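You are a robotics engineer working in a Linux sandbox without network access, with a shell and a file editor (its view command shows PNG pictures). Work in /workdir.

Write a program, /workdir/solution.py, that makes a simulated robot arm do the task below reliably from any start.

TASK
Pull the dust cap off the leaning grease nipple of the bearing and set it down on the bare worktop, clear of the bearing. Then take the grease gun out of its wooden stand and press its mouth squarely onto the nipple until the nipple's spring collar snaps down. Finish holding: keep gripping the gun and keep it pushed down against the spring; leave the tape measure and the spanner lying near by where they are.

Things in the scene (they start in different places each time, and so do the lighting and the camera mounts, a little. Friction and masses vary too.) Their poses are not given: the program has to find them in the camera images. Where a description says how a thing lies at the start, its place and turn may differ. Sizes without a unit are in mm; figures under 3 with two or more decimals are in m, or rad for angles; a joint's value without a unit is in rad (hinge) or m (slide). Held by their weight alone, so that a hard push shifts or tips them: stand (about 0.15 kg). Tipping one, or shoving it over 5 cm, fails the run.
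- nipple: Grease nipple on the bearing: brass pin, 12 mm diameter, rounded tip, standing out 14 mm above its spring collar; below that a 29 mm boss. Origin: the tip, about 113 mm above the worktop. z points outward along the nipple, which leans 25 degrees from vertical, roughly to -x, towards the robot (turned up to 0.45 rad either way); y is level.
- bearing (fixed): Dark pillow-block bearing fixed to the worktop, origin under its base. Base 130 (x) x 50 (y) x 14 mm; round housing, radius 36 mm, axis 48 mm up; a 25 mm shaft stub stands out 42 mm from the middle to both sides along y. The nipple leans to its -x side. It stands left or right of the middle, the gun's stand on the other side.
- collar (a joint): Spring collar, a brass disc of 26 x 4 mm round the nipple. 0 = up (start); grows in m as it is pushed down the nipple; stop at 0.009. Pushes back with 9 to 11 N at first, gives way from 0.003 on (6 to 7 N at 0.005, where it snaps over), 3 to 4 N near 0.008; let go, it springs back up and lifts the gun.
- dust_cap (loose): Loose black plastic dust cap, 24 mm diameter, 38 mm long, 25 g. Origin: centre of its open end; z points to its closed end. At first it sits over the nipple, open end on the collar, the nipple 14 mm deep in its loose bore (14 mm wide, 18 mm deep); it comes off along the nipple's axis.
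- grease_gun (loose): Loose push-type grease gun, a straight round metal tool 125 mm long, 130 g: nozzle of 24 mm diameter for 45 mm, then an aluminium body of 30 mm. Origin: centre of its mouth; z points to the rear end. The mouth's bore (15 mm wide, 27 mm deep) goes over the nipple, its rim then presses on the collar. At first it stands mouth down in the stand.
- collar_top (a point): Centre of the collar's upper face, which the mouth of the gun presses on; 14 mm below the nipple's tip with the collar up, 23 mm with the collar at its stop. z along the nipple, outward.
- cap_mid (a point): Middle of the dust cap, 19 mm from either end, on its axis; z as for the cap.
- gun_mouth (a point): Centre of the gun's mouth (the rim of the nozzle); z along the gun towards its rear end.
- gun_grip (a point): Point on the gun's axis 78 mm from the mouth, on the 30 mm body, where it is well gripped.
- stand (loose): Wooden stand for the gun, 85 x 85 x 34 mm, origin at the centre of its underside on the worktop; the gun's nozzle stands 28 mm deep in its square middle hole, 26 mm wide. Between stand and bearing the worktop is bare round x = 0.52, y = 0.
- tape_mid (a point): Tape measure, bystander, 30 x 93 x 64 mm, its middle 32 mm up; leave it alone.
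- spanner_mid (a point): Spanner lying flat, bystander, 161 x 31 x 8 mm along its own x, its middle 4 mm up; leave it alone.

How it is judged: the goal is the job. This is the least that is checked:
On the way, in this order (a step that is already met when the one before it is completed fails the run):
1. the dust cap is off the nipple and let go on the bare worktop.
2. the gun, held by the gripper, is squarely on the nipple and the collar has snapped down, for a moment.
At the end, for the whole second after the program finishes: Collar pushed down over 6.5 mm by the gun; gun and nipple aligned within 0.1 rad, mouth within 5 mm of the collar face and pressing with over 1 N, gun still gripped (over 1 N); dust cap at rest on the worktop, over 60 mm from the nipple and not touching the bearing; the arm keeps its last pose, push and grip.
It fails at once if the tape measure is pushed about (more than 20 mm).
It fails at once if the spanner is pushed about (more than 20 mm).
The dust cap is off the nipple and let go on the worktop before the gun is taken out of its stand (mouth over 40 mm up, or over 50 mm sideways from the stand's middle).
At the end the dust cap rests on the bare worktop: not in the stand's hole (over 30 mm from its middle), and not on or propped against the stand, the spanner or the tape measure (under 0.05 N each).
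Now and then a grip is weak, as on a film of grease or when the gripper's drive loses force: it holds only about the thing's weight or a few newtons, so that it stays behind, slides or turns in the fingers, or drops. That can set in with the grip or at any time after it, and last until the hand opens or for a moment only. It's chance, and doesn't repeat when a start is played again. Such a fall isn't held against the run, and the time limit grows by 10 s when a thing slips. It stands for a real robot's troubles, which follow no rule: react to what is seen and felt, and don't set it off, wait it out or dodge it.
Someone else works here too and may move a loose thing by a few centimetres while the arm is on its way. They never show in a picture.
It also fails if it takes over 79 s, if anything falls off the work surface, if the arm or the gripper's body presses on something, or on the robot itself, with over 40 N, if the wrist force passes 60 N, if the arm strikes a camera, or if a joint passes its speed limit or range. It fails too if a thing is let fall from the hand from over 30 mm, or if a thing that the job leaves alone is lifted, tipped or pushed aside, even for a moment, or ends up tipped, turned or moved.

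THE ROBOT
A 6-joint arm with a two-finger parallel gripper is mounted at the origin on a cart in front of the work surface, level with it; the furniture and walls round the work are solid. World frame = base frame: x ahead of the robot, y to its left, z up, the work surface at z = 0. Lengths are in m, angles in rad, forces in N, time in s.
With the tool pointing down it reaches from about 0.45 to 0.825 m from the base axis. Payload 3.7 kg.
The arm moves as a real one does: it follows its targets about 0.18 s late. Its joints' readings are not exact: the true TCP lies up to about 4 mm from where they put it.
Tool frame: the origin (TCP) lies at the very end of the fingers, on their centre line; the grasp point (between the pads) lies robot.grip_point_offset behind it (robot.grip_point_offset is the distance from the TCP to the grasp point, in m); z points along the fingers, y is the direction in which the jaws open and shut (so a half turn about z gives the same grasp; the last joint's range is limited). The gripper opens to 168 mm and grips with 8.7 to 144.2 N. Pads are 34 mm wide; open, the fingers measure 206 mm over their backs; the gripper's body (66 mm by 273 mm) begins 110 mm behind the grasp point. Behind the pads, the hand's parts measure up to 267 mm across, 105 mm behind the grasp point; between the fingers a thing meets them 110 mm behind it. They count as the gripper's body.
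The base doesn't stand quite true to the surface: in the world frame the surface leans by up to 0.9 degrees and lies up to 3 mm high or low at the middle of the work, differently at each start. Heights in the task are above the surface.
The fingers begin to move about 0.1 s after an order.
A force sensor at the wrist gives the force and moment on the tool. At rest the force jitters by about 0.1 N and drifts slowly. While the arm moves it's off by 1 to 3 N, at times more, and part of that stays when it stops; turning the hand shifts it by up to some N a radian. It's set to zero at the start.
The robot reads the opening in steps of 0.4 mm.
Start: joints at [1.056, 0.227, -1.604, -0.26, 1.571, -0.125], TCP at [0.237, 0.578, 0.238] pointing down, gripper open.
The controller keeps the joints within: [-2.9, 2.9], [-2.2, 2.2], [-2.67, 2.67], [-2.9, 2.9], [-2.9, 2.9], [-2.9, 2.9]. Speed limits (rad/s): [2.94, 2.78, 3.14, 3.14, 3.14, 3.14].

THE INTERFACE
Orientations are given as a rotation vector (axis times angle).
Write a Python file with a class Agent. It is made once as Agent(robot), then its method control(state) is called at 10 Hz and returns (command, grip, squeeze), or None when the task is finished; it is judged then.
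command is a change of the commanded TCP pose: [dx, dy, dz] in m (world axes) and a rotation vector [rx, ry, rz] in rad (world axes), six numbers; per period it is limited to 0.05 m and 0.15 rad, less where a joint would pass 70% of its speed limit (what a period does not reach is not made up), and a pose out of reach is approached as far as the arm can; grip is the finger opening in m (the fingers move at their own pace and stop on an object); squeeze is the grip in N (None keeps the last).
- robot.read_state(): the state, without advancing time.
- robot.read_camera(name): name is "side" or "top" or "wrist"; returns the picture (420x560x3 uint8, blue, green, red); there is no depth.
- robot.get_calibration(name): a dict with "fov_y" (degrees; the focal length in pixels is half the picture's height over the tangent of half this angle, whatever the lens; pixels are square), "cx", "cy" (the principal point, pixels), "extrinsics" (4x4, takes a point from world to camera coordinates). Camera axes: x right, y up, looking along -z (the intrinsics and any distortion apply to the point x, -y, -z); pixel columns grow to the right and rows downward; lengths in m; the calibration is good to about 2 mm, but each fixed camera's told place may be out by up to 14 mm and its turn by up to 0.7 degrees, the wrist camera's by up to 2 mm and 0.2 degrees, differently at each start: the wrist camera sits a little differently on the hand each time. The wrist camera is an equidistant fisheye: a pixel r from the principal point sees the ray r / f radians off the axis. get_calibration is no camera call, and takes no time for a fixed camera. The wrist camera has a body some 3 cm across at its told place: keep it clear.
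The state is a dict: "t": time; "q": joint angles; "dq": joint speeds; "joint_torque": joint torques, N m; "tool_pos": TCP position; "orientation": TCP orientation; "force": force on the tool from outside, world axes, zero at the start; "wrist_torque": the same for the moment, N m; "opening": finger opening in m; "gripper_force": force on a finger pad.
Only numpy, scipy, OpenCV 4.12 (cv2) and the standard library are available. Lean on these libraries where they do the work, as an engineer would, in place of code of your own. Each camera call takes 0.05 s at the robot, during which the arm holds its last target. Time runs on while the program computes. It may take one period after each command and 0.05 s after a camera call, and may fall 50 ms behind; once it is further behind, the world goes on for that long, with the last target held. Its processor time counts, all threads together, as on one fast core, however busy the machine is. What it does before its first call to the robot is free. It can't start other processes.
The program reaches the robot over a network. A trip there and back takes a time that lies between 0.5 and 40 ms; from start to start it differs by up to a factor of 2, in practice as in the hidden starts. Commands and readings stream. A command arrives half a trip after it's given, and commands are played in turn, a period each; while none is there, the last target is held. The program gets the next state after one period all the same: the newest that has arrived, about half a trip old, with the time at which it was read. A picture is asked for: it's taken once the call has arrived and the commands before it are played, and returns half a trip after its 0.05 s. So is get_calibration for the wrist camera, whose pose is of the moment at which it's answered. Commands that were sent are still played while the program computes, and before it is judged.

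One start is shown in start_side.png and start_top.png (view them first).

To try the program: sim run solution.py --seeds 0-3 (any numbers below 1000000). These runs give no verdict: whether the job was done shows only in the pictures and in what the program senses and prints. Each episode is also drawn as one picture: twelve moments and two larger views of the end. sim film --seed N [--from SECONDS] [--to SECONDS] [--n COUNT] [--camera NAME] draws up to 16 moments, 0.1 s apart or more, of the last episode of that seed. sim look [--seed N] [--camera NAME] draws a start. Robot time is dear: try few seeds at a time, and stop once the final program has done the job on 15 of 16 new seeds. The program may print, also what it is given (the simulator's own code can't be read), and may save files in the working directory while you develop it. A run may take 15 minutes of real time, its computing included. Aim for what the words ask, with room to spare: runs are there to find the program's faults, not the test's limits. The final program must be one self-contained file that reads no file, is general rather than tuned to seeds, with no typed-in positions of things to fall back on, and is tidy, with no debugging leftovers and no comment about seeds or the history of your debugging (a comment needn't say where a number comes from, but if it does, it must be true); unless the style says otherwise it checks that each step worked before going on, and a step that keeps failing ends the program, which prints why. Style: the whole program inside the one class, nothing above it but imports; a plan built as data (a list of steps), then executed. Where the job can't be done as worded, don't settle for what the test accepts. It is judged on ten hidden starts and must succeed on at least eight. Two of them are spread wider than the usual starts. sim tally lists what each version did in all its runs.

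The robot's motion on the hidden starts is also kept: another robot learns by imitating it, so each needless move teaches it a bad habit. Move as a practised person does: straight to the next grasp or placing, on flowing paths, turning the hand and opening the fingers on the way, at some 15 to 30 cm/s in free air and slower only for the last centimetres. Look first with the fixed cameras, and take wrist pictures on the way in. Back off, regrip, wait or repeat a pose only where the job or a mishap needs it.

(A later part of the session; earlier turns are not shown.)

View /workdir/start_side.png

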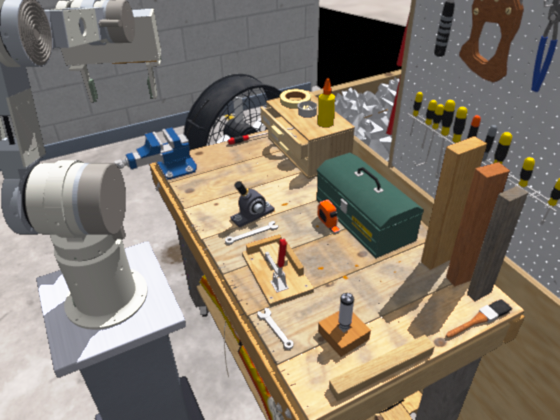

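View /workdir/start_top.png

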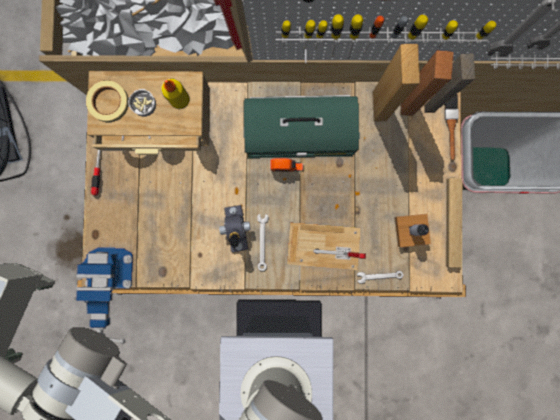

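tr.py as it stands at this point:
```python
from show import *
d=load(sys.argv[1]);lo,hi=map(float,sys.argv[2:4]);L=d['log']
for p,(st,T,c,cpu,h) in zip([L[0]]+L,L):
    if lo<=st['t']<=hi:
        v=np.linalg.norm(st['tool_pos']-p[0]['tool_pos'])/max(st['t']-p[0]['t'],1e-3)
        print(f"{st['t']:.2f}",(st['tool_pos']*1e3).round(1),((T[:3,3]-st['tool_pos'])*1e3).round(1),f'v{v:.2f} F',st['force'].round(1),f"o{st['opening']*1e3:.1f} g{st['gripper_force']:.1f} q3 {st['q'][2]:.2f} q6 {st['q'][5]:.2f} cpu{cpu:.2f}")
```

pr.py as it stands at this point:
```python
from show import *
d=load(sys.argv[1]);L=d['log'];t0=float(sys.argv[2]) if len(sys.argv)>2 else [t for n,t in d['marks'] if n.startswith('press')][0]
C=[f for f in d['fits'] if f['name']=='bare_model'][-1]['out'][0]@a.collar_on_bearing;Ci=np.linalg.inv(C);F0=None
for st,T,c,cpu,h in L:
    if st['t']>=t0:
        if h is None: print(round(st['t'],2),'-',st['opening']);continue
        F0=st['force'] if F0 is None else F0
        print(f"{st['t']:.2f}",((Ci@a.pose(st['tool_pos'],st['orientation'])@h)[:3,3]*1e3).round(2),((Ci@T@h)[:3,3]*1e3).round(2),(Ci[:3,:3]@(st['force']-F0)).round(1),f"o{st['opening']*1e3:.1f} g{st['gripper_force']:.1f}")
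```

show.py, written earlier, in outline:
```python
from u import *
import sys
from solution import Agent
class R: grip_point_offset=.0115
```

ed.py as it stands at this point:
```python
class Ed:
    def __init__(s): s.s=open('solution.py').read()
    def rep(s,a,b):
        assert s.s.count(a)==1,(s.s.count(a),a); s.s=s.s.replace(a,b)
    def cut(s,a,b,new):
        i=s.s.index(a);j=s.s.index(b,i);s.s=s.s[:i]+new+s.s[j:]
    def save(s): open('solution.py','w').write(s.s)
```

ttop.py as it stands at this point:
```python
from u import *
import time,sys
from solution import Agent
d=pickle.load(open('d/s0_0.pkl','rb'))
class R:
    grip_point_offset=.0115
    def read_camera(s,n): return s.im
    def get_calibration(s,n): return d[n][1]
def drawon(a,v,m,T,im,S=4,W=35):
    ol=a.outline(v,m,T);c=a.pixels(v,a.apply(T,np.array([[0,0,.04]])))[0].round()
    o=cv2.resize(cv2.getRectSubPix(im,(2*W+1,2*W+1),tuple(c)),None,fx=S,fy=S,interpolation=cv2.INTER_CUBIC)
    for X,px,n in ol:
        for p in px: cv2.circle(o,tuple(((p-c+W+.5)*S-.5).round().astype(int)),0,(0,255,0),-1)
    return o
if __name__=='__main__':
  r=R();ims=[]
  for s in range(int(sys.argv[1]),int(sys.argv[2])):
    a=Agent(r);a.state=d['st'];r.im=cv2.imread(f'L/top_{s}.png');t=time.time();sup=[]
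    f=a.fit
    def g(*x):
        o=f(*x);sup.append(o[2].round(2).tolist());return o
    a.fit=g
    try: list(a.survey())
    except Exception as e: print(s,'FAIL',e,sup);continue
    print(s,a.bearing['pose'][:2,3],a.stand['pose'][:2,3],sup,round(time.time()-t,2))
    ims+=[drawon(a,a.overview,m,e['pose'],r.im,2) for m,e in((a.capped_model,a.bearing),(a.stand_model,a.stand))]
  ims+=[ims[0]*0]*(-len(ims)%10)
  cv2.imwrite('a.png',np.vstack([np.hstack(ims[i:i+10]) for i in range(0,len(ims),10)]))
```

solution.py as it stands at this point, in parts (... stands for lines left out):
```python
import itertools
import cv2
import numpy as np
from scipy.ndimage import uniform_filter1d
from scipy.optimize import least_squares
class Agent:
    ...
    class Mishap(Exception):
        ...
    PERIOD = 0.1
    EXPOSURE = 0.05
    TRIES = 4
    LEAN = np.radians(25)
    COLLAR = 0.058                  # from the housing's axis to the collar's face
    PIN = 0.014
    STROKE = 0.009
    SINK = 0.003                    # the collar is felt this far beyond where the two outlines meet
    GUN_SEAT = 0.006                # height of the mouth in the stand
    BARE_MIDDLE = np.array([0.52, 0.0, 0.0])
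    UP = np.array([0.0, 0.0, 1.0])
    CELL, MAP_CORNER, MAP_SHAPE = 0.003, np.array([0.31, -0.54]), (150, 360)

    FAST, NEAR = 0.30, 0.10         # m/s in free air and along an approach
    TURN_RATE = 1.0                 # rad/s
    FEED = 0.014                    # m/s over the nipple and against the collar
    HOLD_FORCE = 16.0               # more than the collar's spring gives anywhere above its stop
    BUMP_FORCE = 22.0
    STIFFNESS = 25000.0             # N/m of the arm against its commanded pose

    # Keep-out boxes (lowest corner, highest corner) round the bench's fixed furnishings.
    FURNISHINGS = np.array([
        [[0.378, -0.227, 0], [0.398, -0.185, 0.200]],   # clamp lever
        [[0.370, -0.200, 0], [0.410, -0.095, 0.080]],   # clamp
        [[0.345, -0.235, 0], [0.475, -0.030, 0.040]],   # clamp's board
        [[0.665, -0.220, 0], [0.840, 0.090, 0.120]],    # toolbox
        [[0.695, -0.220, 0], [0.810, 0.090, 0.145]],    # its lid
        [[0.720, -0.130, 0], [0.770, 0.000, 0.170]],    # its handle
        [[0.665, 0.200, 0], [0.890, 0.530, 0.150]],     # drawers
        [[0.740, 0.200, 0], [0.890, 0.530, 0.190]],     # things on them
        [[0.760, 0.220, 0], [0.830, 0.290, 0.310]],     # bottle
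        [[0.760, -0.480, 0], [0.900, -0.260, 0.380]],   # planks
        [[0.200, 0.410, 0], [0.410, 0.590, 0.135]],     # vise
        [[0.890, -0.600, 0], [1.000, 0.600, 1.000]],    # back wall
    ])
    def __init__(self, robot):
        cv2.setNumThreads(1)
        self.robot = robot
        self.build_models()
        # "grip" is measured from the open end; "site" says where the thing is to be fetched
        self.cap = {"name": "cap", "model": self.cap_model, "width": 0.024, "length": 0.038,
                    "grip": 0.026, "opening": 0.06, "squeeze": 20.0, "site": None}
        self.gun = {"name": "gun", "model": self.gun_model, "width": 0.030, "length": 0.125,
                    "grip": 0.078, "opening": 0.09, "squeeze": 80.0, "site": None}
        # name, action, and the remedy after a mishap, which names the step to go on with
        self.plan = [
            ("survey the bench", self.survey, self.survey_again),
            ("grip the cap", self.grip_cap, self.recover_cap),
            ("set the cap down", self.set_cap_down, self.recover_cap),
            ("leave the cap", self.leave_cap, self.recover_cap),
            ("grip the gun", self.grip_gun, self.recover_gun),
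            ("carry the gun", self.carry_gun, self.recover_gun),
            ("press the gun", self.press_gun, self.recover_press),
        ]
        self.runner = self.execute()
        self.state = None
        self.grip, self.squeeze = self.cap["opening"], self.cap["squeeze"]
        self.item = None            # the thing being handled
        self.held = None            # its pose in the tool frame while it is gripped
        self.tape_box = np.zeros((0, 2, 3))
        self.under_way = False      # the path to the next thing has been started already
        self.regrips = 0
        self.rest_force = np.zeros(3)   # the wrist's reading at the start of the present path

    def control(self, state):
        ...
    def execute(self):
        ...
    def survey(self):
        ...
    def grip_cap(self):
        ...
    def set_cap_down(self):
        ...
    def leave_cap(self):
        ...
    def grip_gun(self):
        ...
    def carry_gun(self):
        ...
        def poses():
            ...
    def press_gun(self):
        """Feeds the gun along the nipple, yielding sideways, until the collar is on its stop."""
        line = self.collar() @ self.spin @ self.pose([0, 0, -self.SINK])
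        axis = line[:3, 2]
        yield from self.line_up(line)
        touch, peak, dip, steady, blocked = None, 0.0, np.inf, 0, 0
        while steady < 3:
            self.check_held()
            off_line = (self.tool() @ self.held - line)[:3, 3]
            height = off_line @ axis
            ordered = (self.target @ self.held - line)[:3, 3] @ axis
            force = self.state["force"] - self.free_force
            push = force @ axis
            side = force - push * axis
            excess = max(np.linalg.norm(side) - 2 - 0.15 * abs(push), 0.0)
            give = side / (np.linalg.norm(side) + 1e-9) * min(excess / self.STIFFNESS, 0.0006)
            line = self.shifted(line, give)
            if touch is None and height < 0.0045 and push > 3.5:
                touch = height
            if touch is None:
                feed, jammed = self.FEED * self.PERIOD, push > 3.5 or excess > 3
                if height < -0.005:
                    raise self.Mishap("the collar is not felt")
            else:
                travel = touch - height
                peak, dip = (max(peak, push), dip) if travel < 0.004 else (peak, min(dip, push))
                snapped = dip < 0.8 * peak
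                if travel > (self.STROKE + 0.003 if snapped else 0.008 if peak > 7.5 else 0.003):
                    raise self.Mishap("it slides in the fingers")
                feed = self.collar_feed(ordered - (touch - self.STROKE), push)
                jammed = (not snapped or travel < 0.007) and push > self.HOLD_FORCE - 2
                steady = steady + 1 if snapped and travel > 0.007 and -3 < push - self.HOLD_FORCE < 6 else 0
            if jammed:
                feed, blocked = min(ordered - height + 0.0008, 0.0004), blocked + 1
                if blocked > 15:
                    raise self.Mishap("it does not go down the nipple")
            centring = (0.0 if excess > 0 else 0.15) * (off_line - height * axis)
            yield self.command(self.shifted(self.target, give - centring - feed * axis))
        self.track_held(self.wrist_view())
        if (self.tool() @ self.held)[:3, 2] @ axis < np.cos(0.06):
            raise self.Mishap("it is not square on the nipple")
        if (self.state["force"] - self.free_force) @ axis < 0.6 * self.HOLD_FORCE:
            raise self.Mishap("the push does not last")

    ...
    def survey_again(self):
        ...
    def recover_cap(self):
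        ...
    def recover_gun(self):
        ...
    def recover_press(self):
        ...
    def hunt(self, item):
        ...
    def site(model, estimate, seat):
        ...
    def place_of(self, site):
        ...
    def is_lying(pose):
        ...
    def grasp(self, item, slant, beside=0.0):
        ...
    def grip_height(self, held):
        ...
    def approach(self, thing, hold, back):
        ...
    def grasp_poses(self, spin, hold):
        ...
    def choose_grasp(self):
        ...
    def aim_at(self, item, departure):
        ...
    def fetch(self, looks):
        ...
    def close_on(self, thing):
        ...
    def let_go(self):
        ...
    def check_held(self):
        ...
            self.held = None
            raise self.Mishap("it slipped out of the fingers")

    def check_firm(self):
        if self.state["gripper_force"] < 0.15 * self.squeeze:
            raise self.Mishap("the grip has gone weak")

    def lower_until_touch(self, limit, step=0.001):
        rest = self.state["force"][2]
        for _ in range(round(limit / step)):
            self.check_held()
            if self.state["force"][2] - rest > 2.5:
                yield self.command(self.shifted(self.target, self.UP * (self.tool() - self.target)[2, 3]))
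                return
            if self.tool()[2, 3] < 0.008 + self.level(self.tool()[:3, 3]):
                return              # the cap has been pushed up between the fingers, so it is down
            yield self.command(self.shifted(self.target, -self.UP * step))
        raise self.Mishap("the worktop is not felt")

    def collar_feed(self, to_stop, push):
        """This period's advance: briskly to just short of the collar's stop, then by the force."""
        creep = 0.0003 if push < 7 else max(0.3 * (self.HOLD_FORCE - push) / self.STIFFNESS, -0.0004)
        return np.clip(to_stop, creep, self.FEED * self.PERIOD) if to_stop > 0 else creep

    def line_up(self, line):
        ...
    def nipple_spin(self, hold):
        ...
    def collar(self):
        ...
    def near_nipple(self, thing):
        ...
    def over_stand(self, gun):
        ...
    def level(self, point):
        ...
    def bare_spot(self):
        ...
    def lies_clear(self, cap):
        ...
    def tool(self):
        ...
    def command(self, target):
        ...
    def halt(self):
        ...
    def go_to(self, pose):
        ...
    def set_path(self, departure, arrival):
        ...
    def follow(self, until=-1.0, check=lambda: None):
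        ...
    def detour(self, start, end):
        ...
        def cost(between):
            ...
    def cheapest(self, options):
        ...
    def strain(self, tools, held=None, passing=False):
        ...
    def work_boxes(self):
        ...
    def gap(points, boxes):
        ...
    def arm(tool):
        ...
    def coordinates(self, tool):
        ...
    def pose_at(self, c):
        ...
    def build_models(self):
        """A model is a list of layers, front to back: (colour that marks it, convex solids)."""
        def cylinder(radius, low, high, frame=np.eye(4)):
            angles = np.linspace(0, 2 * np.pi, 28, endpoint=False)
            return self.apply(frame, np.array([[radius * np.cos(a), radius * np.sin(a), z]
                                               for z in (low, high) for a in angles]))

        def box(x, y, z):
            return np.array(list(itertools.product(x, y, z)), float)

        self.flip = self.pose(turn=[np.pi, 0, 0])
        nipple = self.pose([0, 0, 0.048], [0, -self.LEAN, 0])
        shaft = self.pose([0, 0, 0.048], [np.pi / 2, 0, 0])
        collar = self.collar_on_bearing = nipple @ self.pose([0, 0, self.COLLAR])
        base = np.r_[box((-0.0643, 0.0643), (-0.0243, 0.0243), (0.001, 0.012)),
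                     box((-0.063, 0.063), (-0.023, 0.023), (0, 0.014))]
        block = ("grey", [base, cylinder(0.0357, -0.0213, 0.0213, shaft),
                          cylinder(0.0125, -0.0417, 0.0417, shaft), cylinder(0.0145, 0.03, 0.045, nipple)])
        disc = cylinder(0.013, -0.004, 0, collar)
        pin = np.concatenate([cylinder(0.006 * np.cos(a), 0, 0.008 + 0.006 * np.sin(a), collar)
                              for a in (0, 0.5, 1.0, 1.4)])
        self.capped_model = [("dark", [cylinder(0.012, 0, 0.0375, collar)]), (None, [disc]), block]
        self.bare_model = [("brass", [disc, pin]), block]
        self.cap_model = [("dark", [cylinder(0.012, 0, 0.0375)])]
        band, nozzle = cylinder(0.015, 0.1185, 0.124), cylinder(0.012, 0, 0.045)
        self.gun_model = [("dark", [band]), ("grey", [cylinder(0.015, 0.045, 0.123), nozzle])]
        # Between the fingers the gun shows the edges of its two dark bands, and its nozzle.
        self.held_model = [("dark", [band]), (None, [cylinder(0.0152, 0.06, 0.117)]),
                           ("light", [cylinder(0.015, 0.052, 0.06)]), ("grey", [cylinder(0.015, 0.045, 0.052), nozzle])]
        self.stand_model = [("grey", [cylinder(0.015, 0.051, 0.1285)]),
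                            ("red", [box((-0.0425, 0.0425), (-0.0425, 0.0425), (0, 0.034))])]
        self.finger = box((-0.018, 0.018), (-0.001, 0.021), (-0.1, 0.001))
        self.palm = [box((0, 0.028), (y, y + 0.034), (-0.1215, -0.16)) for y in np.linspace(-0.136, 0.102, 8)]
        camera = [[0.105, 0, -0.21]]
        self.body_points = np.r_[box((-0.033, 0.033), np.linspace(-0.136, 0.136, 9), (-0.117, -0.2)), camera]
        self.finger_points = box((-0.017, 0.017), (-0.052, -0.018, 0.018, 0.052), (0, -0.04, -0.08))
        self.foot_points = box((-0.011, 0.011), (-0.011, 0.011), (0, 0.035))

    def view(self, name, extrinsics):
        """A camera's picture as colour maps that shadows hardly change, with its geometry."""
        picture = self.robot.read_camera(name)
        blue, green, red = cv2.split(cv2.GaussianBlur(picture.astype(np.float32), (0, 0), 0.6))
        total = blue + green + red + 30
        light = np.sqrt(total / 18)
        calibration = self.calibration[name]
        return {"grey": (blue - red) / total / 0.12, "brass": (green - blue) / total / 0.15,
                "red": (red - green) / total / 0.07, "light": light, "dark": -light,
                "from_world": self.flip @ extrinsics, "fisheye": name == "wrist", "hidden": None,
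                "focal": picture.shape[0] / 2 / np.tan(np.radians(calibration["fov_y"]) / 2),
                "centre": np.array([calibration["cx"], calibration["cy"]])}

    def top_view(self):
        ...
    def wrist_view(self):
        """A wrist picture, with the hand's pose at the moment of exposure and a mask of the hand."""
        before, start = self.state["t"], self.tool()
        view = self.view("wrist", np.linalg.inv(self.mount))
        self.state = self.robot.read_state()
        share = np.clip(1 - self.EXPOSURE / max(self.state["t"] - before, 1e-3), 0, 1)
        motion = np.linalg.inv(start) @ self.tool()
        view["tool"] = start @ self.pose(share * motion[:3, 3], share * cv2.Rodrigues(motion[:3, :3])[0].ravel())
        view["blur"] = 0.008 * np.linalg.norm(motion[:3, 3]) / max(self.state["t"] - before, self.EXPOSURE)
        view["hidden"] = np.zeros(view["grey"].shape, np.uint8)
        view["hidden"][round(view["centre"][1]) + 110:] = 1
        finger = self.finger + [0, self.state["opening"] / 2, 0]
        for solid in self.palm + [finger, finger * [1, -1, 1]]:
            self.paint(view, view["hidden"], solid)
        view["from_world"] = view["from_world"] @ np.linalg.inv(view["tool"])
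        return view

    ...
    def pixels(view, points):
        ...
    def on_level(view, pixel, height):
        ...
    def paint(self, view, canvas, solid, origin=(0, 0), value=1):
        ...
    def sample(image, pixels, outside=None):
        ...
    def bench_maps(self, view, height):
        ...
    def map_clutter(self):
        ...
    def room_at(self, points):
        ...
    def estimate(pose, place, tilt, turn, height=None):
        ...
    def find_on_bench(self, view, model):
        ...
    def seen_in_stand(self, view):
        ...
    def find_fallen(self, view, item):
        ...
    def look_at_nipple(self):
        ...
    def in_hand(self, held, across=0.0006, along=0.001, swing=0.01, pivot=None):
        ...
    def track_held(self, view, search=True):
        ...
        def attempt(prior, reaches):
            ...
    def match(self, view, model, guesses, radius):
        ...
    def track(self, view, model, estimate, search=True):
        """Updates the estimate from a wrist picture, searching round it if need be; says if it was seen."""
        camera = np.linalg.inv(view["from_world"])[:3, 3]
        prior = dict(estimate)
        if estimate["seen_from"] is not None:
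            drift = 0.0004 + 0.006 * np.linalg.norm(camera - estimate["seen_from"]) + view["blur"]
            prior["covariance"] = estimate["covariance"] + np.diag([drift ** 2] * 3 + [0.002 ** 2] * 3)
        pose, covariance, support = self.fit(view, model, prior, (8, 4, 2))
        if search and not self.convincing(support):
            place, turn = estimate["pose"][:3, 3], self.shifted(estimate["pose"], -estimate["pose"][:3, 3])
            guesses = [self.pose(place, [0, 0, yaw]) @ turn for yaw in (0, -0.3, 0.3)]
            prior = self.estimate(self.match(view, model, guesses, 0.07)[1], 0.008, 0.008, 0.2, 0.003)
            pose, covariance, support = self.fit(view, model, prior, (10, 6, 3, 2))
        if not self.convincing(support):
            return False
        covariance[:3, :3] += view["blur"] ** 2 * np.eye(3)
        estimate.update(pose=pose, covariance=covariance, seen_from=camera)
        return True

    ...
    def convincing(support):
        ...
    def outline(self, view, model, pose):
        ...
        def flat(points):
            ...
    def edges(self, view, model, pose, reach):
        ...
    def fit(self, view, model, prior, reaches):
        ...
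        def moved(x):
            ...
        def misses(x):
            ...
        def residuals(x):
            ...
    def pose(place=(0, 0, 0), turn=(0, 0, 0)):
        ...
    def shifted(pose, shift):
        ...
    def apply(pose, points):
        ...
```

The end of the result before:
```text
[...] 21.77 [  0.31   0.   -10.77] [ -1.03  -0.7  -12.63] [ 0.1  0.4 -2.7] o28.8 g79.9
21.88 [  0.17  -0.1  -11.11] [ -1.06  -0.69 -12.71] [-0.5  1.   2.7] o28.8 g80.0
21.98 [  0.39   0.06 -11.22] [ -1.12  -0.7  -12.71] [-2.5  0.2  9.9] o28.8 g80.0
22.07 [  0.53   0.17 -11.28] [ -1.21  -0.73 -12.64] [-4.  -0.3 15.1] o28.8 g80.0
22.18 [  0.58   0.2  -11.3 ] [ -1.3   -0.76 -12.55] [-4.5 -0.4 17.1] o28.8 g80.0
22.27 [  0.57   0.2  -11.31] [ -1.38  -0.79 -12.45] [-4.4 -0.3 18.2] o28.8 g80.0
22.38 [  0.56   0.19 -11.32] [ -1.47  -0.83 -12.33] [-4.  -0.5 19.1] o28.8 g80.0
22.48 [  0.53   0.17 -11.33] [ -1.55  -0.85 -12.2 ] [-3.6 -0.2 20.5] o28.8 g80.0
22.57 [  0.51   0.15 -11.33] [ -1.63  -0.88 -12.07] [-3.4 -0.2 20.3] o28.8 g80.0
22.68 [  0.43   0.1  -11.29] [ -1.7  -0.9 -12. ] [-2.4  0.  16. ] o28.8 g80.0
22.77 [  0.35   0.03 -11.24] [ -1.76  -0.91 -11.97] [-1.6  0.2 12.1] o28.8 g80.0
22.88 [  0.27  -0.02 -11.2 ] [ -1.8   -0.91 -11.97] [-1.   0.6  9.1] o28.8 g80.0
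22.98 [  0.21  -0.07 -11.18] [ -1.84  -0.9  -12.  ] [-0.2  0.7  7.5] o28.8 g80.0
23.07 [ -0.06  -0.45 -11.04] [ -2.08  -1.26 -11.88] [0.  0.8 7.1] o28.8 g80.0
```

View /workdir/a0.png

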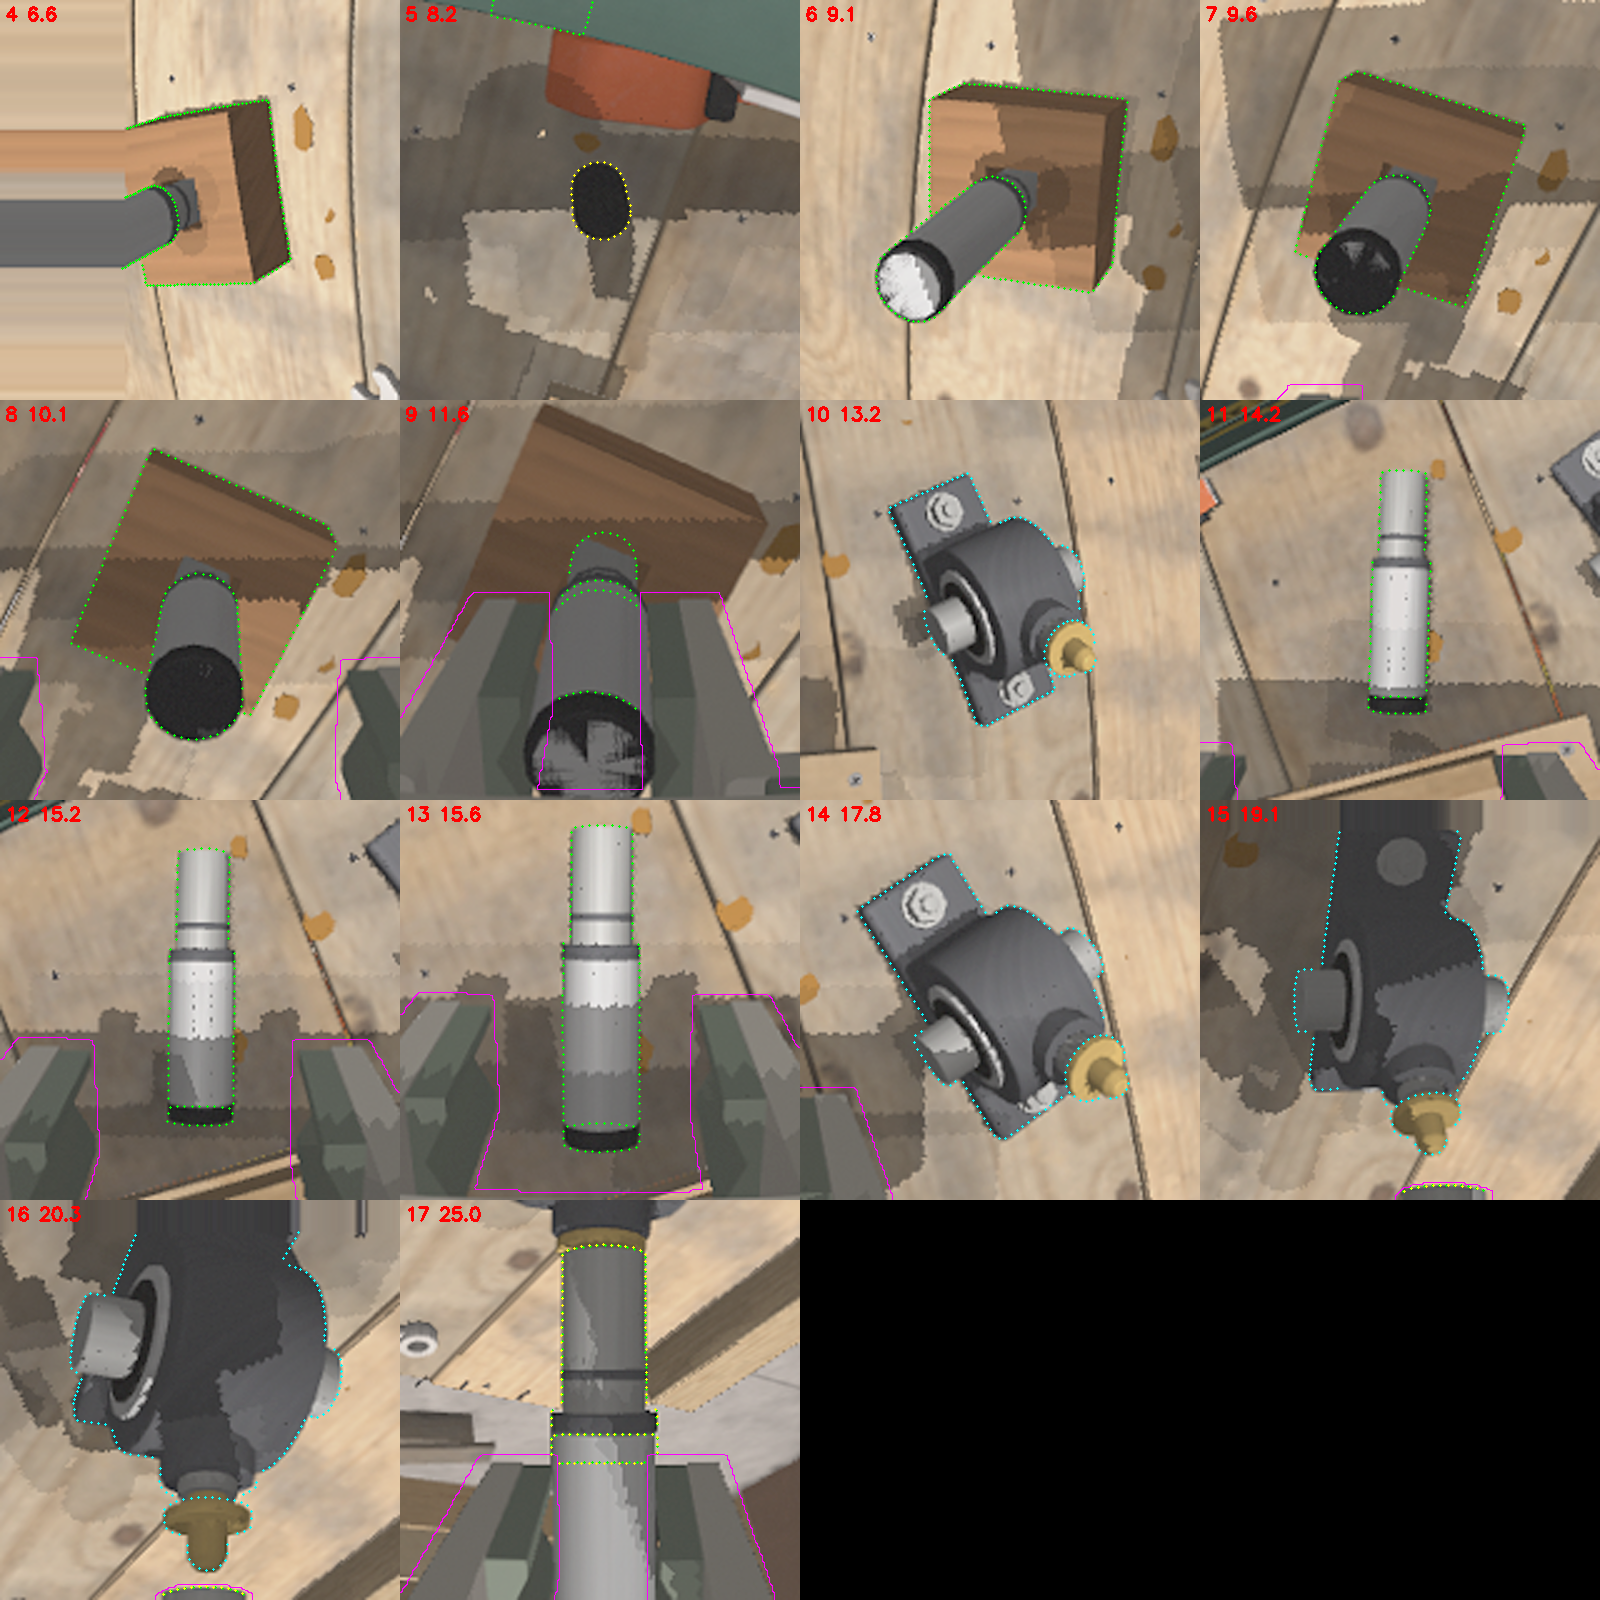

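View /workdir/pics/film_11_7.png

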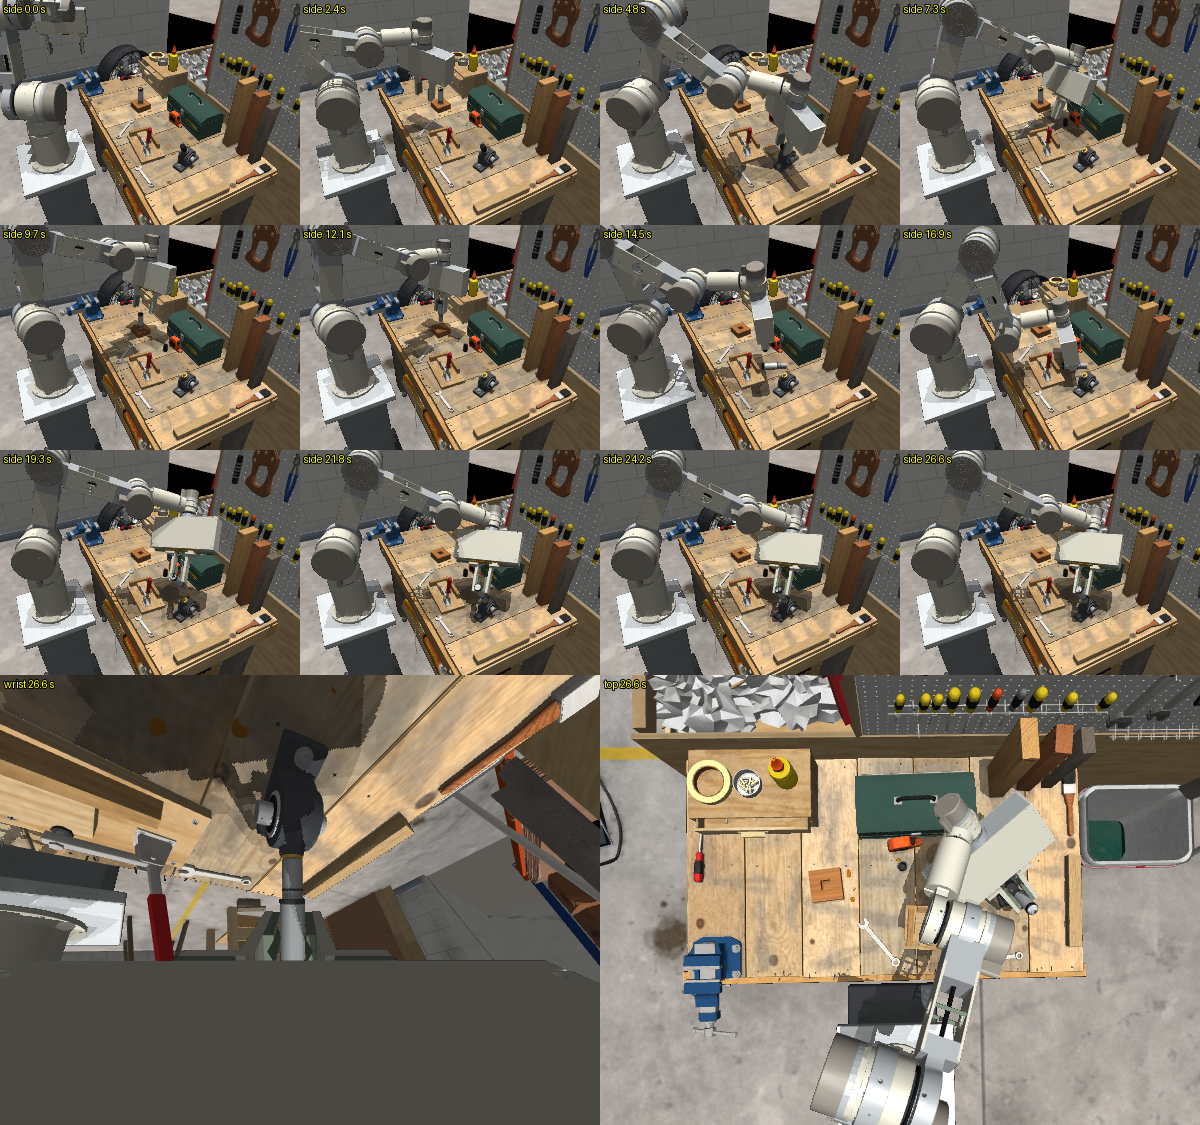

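```bash
cd /workdir; python3 show.py 10 7; python3 tr.py 10 0 19 | awk '{print $1,$(NF-5)}' | uniq -f1 | tr '\n' ' '; python3 tr.py 10 7.6 8.8;  python3 pr.py 10 | head -20; sim film --seed 9 --from 16 --to 28 --n 12 --camera wrist
```

View /workdir/a.png

```text
7 11.1 stand_model [531.6 285.3 -16.5] [0.016 0.004 1.   ] col  [0.73 0.93] [1.5 1.5 2. ]
8 13.0 held_model [ 8.1  0.8 66.1] [-0.115  0.004 -0.993] col  [1.   0.08 0.58] [0.4 0.2 0.8]
8 13.0 held_model [12.2  1.5 67.9] [-0.158 -0.002 -0.987] col  [1.   1.   0.32] [0.4 0.3 1.1]
9 14.9 held_model [ 8.7  1.5 69.4] [-0.112 -0.    -0.994] col  [0.92 1.   0.72] [0.4 0.2 0.8]
9 14.9 bare_model [ 539.1 -293.3   -3.5] [0.002 0.005 1.   ] col [ 515.  -290.    97.1] [1.   0.95] [2.4 2.5 2.9]
10 15.6 held_model [ 8.7  1.6 69.4] [-0.111 -0.002 -0.994] col  [0.92 1.   0.72] [0.4 0.2 0.8]
10 15.6 bare_model [ 538.1 -290.3   -2.5] [0.007 0.006 1.   ] col [ 514.4 -286.9   98.2] [1.   0.97] [2.2 2.2 2.8]
11 16.5 held_model [ 8.7  1.6 69.5] [-0.111 -0.002 -0.994] col  [0.92 1.   0.5 ] [0.4 0.3 0.8]
11 16.5 bare_model [ 539.  -288.3   -3.5] [0.007 0.006 1.   ] col [ 515.4 -284.9   97.2] [1.   0.93] [0.4 0.4 1.3]
0.00 g0.0 4.75 g20.0 8.65 g0.0 12.48 g80.0 12.68 g26.9 12.78 g22.8 7.65 [501.8   0.2  23.6] [-0.4 -0.2 -4.7] v0.02 F [-1.  -1.  -0.7] o23.6 g20.0 q3 -1.73 q6 -0.11 cpu0.00
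7.75 [502.1   0.2  22.7] [-0.7 -0.2 -4.7] v0.01 F [-0.8 -0.7 -0.3] o23.6 g20.0 q3 -1.73 q6 -0.11 cpu0.00
7.85 [502.1   0.3  21.5] [-0.7 -0.3 -4.6] v0.01 F [-0.5 -0.7 -1.1] o23.6 g20.0 q3 -1.73 q6 -0.11 cpu0.00
7.95 [501.9   0.4  20.2] [-0.5 -0.4 -4.3] v0.01 F [-0.6 -0.7 -0.7] o23.6 g20.0 q3 -1.73 q6 -0.11 cpu0.00
8.05 [501.8   0.4  19. ] [-0.4 -0.4 -4.1] v0.01 F [-0.5 -1.1 -1.1] o23.6 g20.0 q3 -1.73 q6 -0.11 cpu0.00
8.15 [501.7   0.4  17.9] [-0.3 -0.4 -4. ] v0.01 F [-1.  -0.7 -0.7] o23.6 g20.0 q3 -1.73 q6 -0.11 cpu0.00
8.25 [501.7   0.4  16.9] [-0.3 -0.4 -4. ] v0.01 F [-0.8 -0.9 -0.2] o23.6 g20.0 q3 -1.73 q6 -0.11 cpu0.00
8.35 [502.3   0.4  16.4] [-0.9 -0.4  0. ] v0.01 F [-6.3  0.3 21.6] o23.6 g20.0 q3 -1.73 q6 -0.11 cpu0.00
8.45 [502.9   0.4  16.2] [-1.5 -0.4  0.2] v0.01 F [-8.8  1.2 30.2] o23.6 g20.0 q3 -1.73 q6 -0.11 cpu0.00
8.55 [502.8   0.4  16.2] [-1.4 -0.4  0.1] v0.00 F [-6.7 -0.2 23.2] o23.6 g20.0 q3 -1.73 q6 -0.11 cpu0.00
8.65 [502.1   0.5  16.3] [-0.7 -0.5  1.5] v0.01 F [-1.3 -0.4 -0.4] o28.8 g0.0 q3 -1.73 q6 -0.11 cpu0.07
8.75 [501.4   0.6  16.3] [-0.  -0.6  6.4] v0.01 F [-0.9 -0.7 -0.4] o39.6 g0.0 q3 -1.73 q6 -0.11 cpu0.00
16.68 [ 0.8  -1.87 22.63] [ 0.   -0.   21.05] [0. 0. 0.] o29.5 g22.8
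16.77 [ 0.96 -1.68 22.58] [-0.14  0.25 19.95] [ 0.  -0.4  0.5] o29.5 g22.8
16.88 [ 0.88 -0.78 22.26] [-0.28  0.37 18.85] [ 0.1 -0.1 -0.2] o29.5 g22.8
16.98 [ 1.08  0.01 21.94] [-0.44  0.37 17.75] [ 0.2 -0.1  0.2] o29.5 g22.8
17.07 [ 1.01  0.49 21.01] [-0.59  0.3  16.65] [ 0.1 -0.2  0.1] o29.5 g22.8
17.18 [ 0.58  0.8  19.65] [-0.68  0.18 15.55] [0.4 0.3 0.1] o29.5 g22.8
17.27 [ 0.28  0.89 18.4 ] [-0.72  0.04 14.45] [-0.   0.2  0.3] o29.5 g22.8
17.38 [ 0.13  0.78 17.31] [-0.74 -0.08 13.35] [0.4 0.3 0.4] o29.5 g22.8
17.48 [ 0.02  0.58 16.25] [-0.74 -0.16 12.25] [0.6 0.4 0.8] o29.5 g22.8
17.57 [-0.04  0.41 15.17] [-0.73 -0.22 11.15] [ 0.3 -0.1  0.5] o29.5 g22.8
17.68 [-0.09  0.29 14.07] [-0.72 -0.27 10.05] [ 0.4 -0.1  0.6] o29.5 g22.8
17.77 [-0.11  0.19 12.97] [-0.7  -0.3   8.95] [ 0.6 -0.2  1.1] o29.5 g22.8
17.88 [-0.11  0.12 11.87] [-0.69 -0.31  7.85] [0.4 0.4 0. ] o29.5 g22.8
17.98 [-0.1   0.08 10.78] [-0.67 -0.33  6.75] [0.5 0.6 0.4] o29.5 g22.8
18.07 [-0.1   0.04  9.68] [-0.66 -0.33  5.65] [ 0.6 -0.   0.3] o29.5 g22.8
18.18 [-0.09  0.03  8.57] [-0.64 -0.34  4.55] [-0.3  0.3  0.5] o29.5 g22.8
18.27 [-0.08  0.02  7.47] [-0.63 -0.34  3.45] [0.4 0.1 0.5] o29.5 g22.8
18.38 [-0.08  0.01  6.36] [-0.62 -0.34  2.35] [0.  0.1 0.5] o29.5 g22.8
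18.48 [-0.08  0.02  5.26] [-0.61 -0.34  1.25] [ 0.   0.2 -0. ] o29.5 g22.8
18.57 [-0.09  0.03  4.15] [-0.61 -0.34  1.25] [0.4 0.4 0.3] o29.5 g22.8
picture: /workdir/pics/part_0_9.png
Exception ignored on flushing sys.stdout:
BrokenPipeError: [Errno 32] Broken pipe
```

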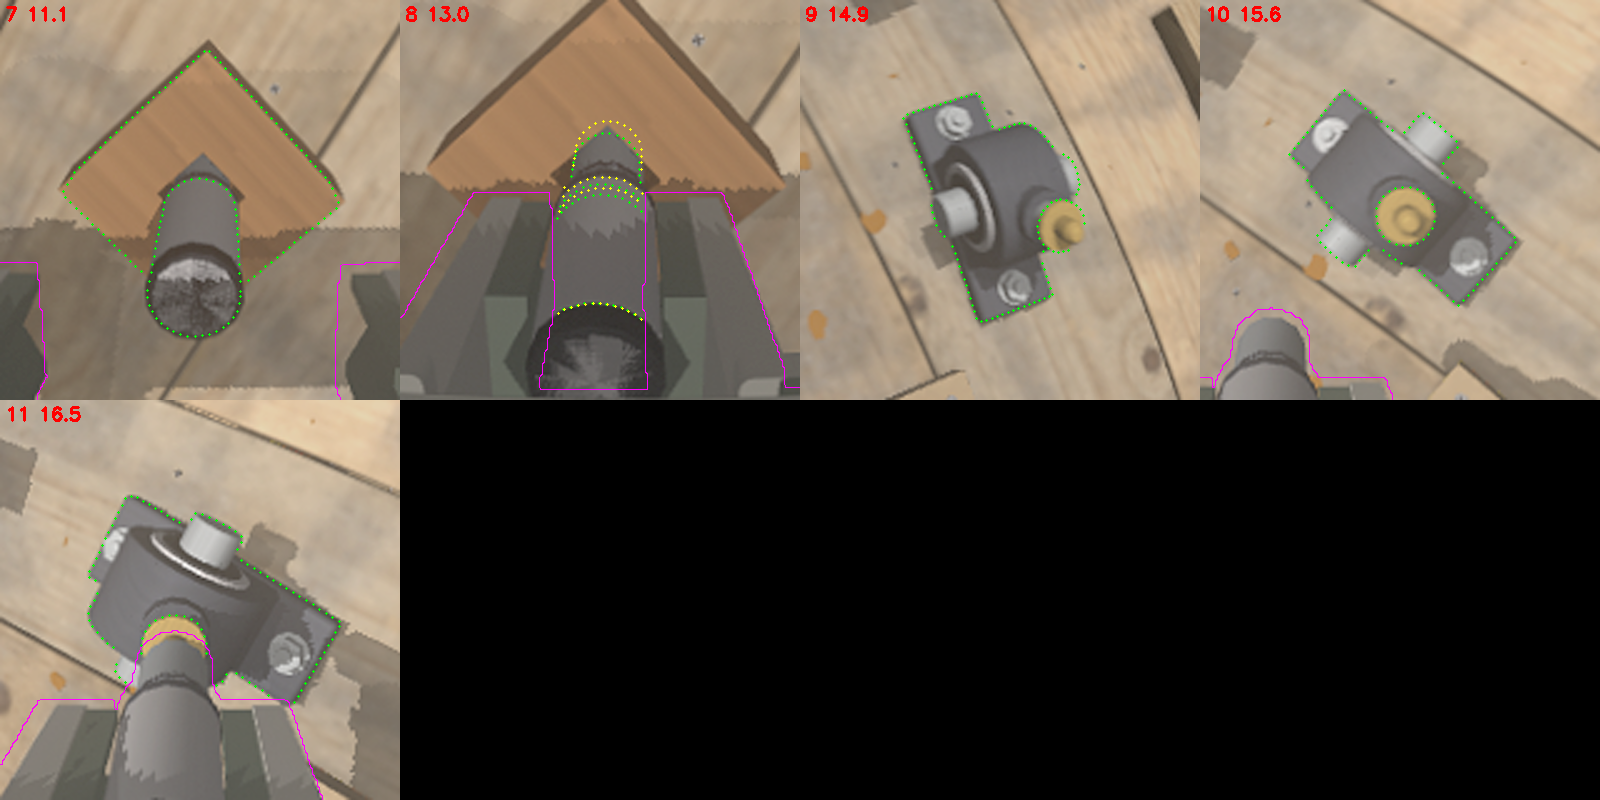

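```bash
cd /workdir; python3 show.py 10 3 7; cat > t5.py <<'E'
from show import *
class RR(R):
    def read_camera(s,n): return s.im
r=RR();a=Agent(r);d=load(10);a.calibration=d['cal'];o=[]
for i in (5,6,7):
    f=[f for f in d['fits'] if f['view']==i][-1]
    r.im=d['ims'][i];v=a.view('wrist',np.eye(4));v.update(from_world=f['E']);c=a.pixels(v,a.apply(f['out'][0],np.array([[0,0,.05]])))[0].round()
    cr=lambda m:cv2.resize(cv2.getRectSubPix(m,(150,150),tuple(c)),None,fx=3,fy=3,interpolation=cv2.INTER_NEAREST)
    o.append(np.hstack([cr(r.im),cv2.applyColorMap(cr(np.clip(v['red']*100,0,255).astype('uint8')),cv2.COLORMAP_TURBO),cv2.applyColorMap(cr(np.clip(-v['grey']*100+30,0,255).astype('uint8')),cv2.COLORMAP_TURBO)]))
cv2.imwrite('a.png',np.vstack(o))
E
python3 t5.py
```

View /workdir/a.png

```text
3 3.7 capped_model [ 540.6 -289.3    0.2] [0.    0.004 1.   ] col [ 516.2 -286.2  100.7] [0.98 0.96] [1.4 1.4 1.8]
4 9.2 cap_model [503.7  -1.2  -0.7] [ 0.04  -0.003  0.999] col  [1.] [2.1 1.4 2.5]
5 10.0 stand_model [535.  291.3  -3.8] [0.007 0.012 1.   ] col  [0.86 0.84] [2.4 2.4 2.6]
6 10.6 stand_model [536.  289.2  -6.6] [0.014 0.003 1.   ] col  [0.88 0.98] [2.1 2.1 2.6]
7 11.1 stand_model [531.6 285.3 -16.5] [0.016 0.004 1.   ] col  [0.73 0.93] [1.5 1.5 2. ]
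```

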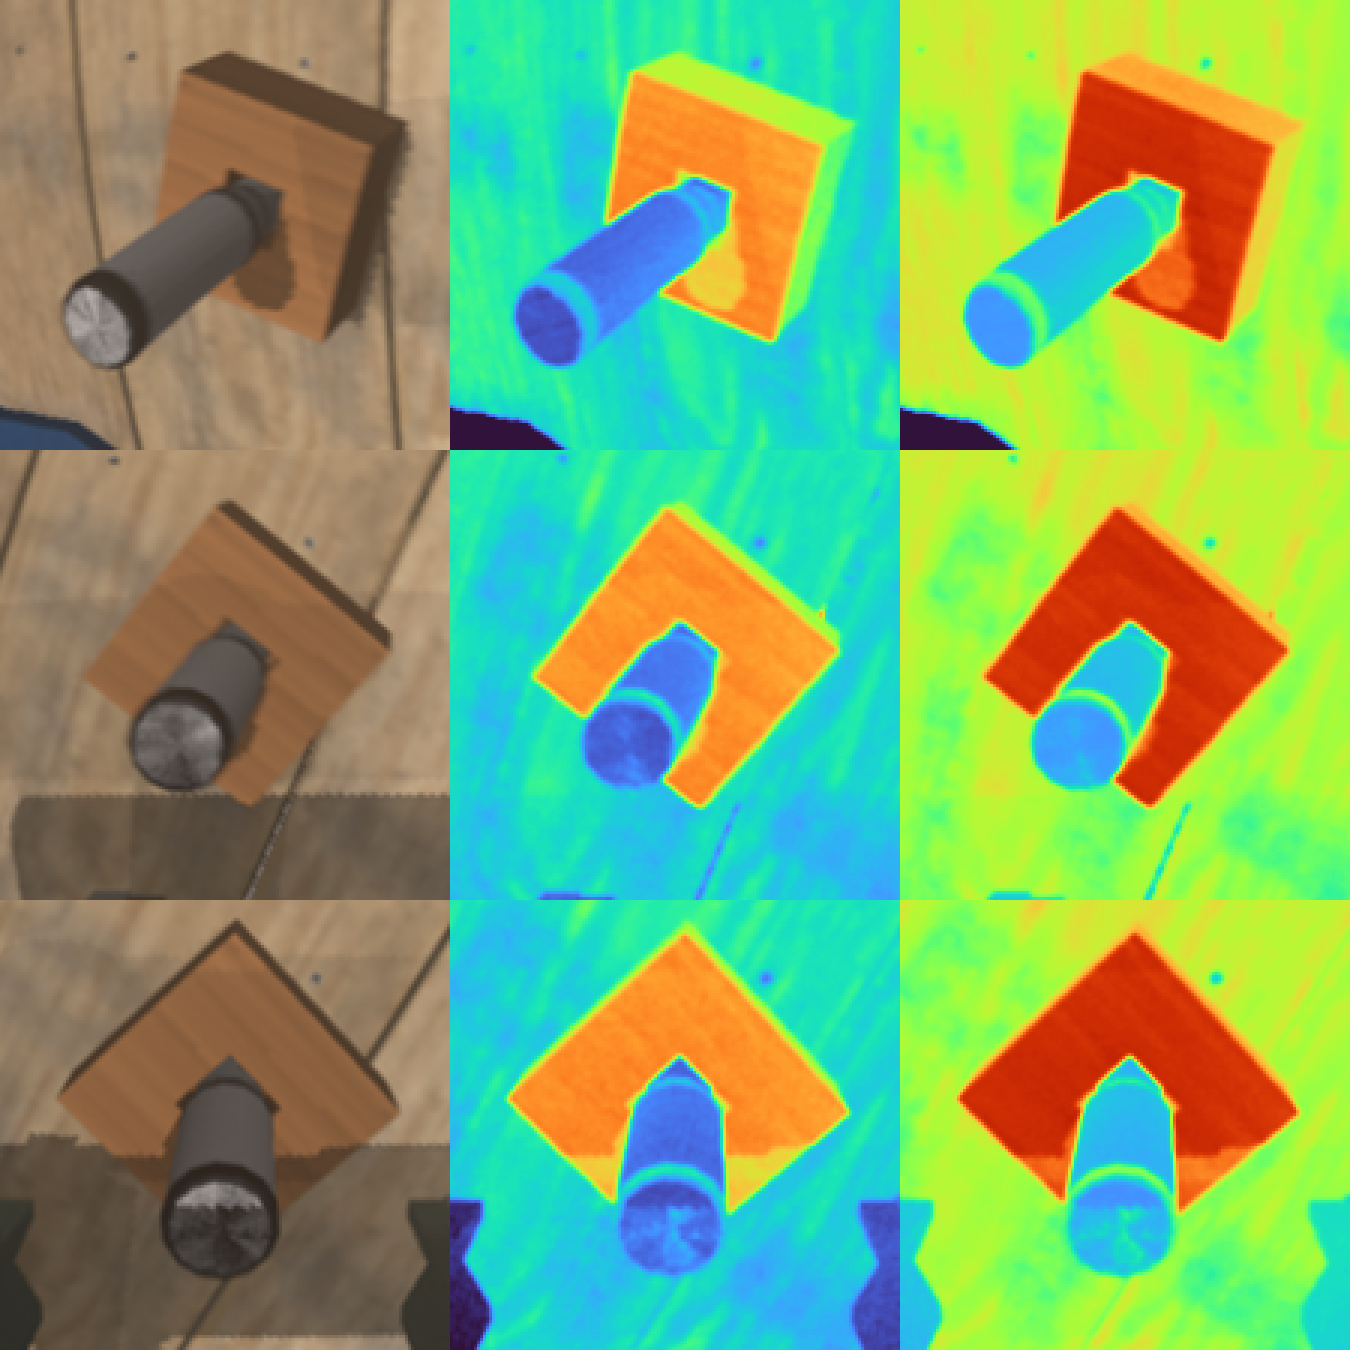

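```bash
cd /workdir; python3 - <<'E'
from ed import *
e=Ed()
e.rep('''        light = np.sqrt(total / 18)
''','''        light, redness = np.sqrt(total / 18), (red - green) / total / 0.07
''')
e.rep('''"red": (red - green) / total / 0.07, "light": light, "dark": -light,''','''"red": redness, "brown": redness - 0.35 * light, "light": light, "dark": -light,''')
e.rep('("red", [box((-0.0425','("brown", [box((-0.0425')
e.rep('''        view["blur"] = 0.008 * np.linalg.norm(motion[:3, 3]) / max(self.state["t"] - before, self.EXPOSURE)
''','''        smear = 0.008 * start[:3, :3] @ motion[:3, 3] / max(self.state["t"] - before, self.EXPOSURE)
        view["smear"] = np.outer(np.r_[smear, 0, 0, 0], np.r_[smear, 0, 0, 0])  # from the moment's uncertainty
''')
e.rep(''' - estimate["seen_from"]) + view["blur"]
            prior["covariance"] = estimate["covariance"] + np.diag([drift ** 2] * 3 + [0.002 ** 2] * 3)''',''' - estimate["seen_from"])
            prior["covariance"] = estimate["covariance"] + view["smear"] + np.diag([drift] * 3 + [0.002] * 3) ** 2''')
e.rep('''        covariance[:3, :3] += view["blur"] ** 2 * np.eye(3)
        estimate.update(pose=pose, covariance=covariance, seen_from=camera)''','''        estimate.update(pose=pose, covariance=covariance + view["smear"], seen_from=camera)''')
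e.rep('''            if touch is None and height < 0.0045 and push > 3.5:
                touch = height
''','''            if push < 1.5 and dip > peak:
                touch, peak = None, 0.0
            elif touch is None and height < 0.008 and push > 3.5 and excess == 0:
                touch = height
''')
e.rep("if height < -0.005:","if height < -0.011:")
e.rep("-3 < push - self.HOLD_FORCE < 6 else 0","0 < push - self.HOLD_FORCE < 10 else 0")
e.rep("and push > self.HOLD_FORCE - 2","and push > self.HOLD_FORCE + 1")
e.rep("HOLD_FORCE = 16.0","HOLD_FORCE = 13.0")
e.rep("< 0.6 * self.HOLD_FORCE","< 0.75 * self.HOLD_FORCE")
e.rep("(0.0 if excess > 0 else 0.15)","(0.0 if excess > 0 or steady else 0.15)")
e.rep("0.0003 if push < 7 else max(0.3 * (self.HOLD_FORCE - push) / self.STIFFNESS, -0.0004)","np.interp(push - self.HOLD_FORCE, (-7, -5, 0, 1, 8, 20), (3e-4, 1e-4, 7e-5, 0, 0, -3e-4))")
e.rep("np.clip(to_stop, creep, self.FEED * self.PERIOD) if to_stop > 0 else creep","np.clip(to_stop, creep, self.FEED * self.PERIOD) if to_stop > 0 and creep > 0 else creep")
e.rep('''                yield self.command(self.shifted(self.target, self.UP * (self.tool() - self.target)[2, 3]))
''','''                yield self.command(self.shifted(self.target, self.UP * ((self.tool() - self.target)[2, 3] + 0.0007)))
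''')
e.rep("limit, step=0.001","limit, step=0.0008")
e.rep('"opening": 0.06, "squeeze": 20.0','"opening": 0.06, "squeeze": 15.0')
e.save()
s=open('dev.py').read().replace("'light'","'light','brown'");open('dev.py','w').write(s)
E
cat > t6.py <<'E'
from show import *
class RR(R):
    def read_camera(s,n): return s.im
r=RR();a=Agent(r)
for k in range(int(sys.argv[1]),int(sys.argv[2])):
    d=load(k);a.calibration=d['cal'];last={f['view']:f for f in d['fits'] if f['name']=='stand_model' and f['view']>0 and f['out'][2].min()>.5};o=[]
    for i,f in last.items():
        r.im=d['ims'][i];v=a.view('wrist',np.eye(4));v.update(from_world=f['E'],hidden=f['hidden'])
        P=a.pose(f['out'][0][:3,3]*[1,1,0],[0,0,np.arctan2(f['out'][0][1,0],f['out'][0][0,0])])
        p,c,s=a.fit(v,a.stand_model,a.estimate(P,.01,.008,.1,.01),(8,4,2));o.append(f"{f['out'][0][2,3]*1e3:.1f}->{p[2,3]*1e3:.1f} {(p[:2,2]*1e3).round()} {s.round(2)}")
    print(k,' | '.join(o))
E
python3 t6.py 0 11; python3 ttop.py 0 40 | awk '{print $NF, $0}' | grep -c FAIL
```

```text
0 -3.5->-2.6 [  4. -18.] [0.87 1.  ] | -3.6->-3.0 [ -2. -22.] [0.88 1.  ] | -3.2->-3.4 [ -3. -16.] [0.88 1.  ]
1 -2.5->-1.1 [10.  8.] [0.89 1.  ] | -3.1->-3.3 [12.  2.] [0.88 0.99] | -3.3->-4.0 [14. -5.] [0.82 1.  ]
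2 1.1->1.5 [ 2. -1.] [0.61 0.96] | -0.1->-0.4 [ -5. -10.] [0.8  0.97] | -2.6->-1.0 [ 1. 14.] [0.73 0.96]
3 2.1->2.6 [5. 9.] [0.88 0.96] | -0.5->-1.5 [10. -2.] [0.86 0.96] | -0.8->-2.1 [ 9. -9.] [0.72 0.96]
4 -2.6->-2.0 [-12. -17.] [0.91 0.98] | -2.8->-2.7 [-13. -14.] [0.88 0.98] | -3.8->-4.5 [-11. -12.] [0.88 0.98]
5 1.3->1.6 [ 1. -3.] [0.62 0.96] | 0.1->-0.4 [ -5. -10.] [0.78 0.96] | -1.8->-0.7 [-6. 28.] [0.77 0.97] | 0.0->0.8 [-10. -27.] [0.81 0.96]
6 -0.3->0.0 [ -1. -10.] [0.89 1.  ] | -3.9->-2.9 [  4. -14.] [0.87 0.98] | -4.6->-4.5 [  1. -18.] [0.88 0.98]
7 0.2->0.8 [ 11. -18.] [0.89 1.  ] | 0.7->0.6 [ 12. -11.] [0.84 1.  ] | 2.7->1.7 [ 2. -8.] [0.88 1.  ]
8 1.5->3.2 [ 2. -5.] [0.78 1.  ] | 3.7->3.1 [ -8. -12.] [0.88 1.  ] | -0.6->-0.6 [ -1. -14.] [0.87 1.  ] | -0.3->1.2 [  3. -11.] [0.88 1.  ]
9 -1.7->-1.1 [ -2. -11.] [0.76 1.  ] | -2.7->-3.0 [-0. -2.] [0.76 0.98] | -1.1->-1.1 [ 3. -1.] [0.82 1.  ]
10 -3.8->-3.0 [ 7. 11.] [0.87 0.98] | -6.6->-5.7 [13. -1.] [0.73 0.99] | -16.5->-6.9 [14.  6.] [0.71 1.  ]
0
```

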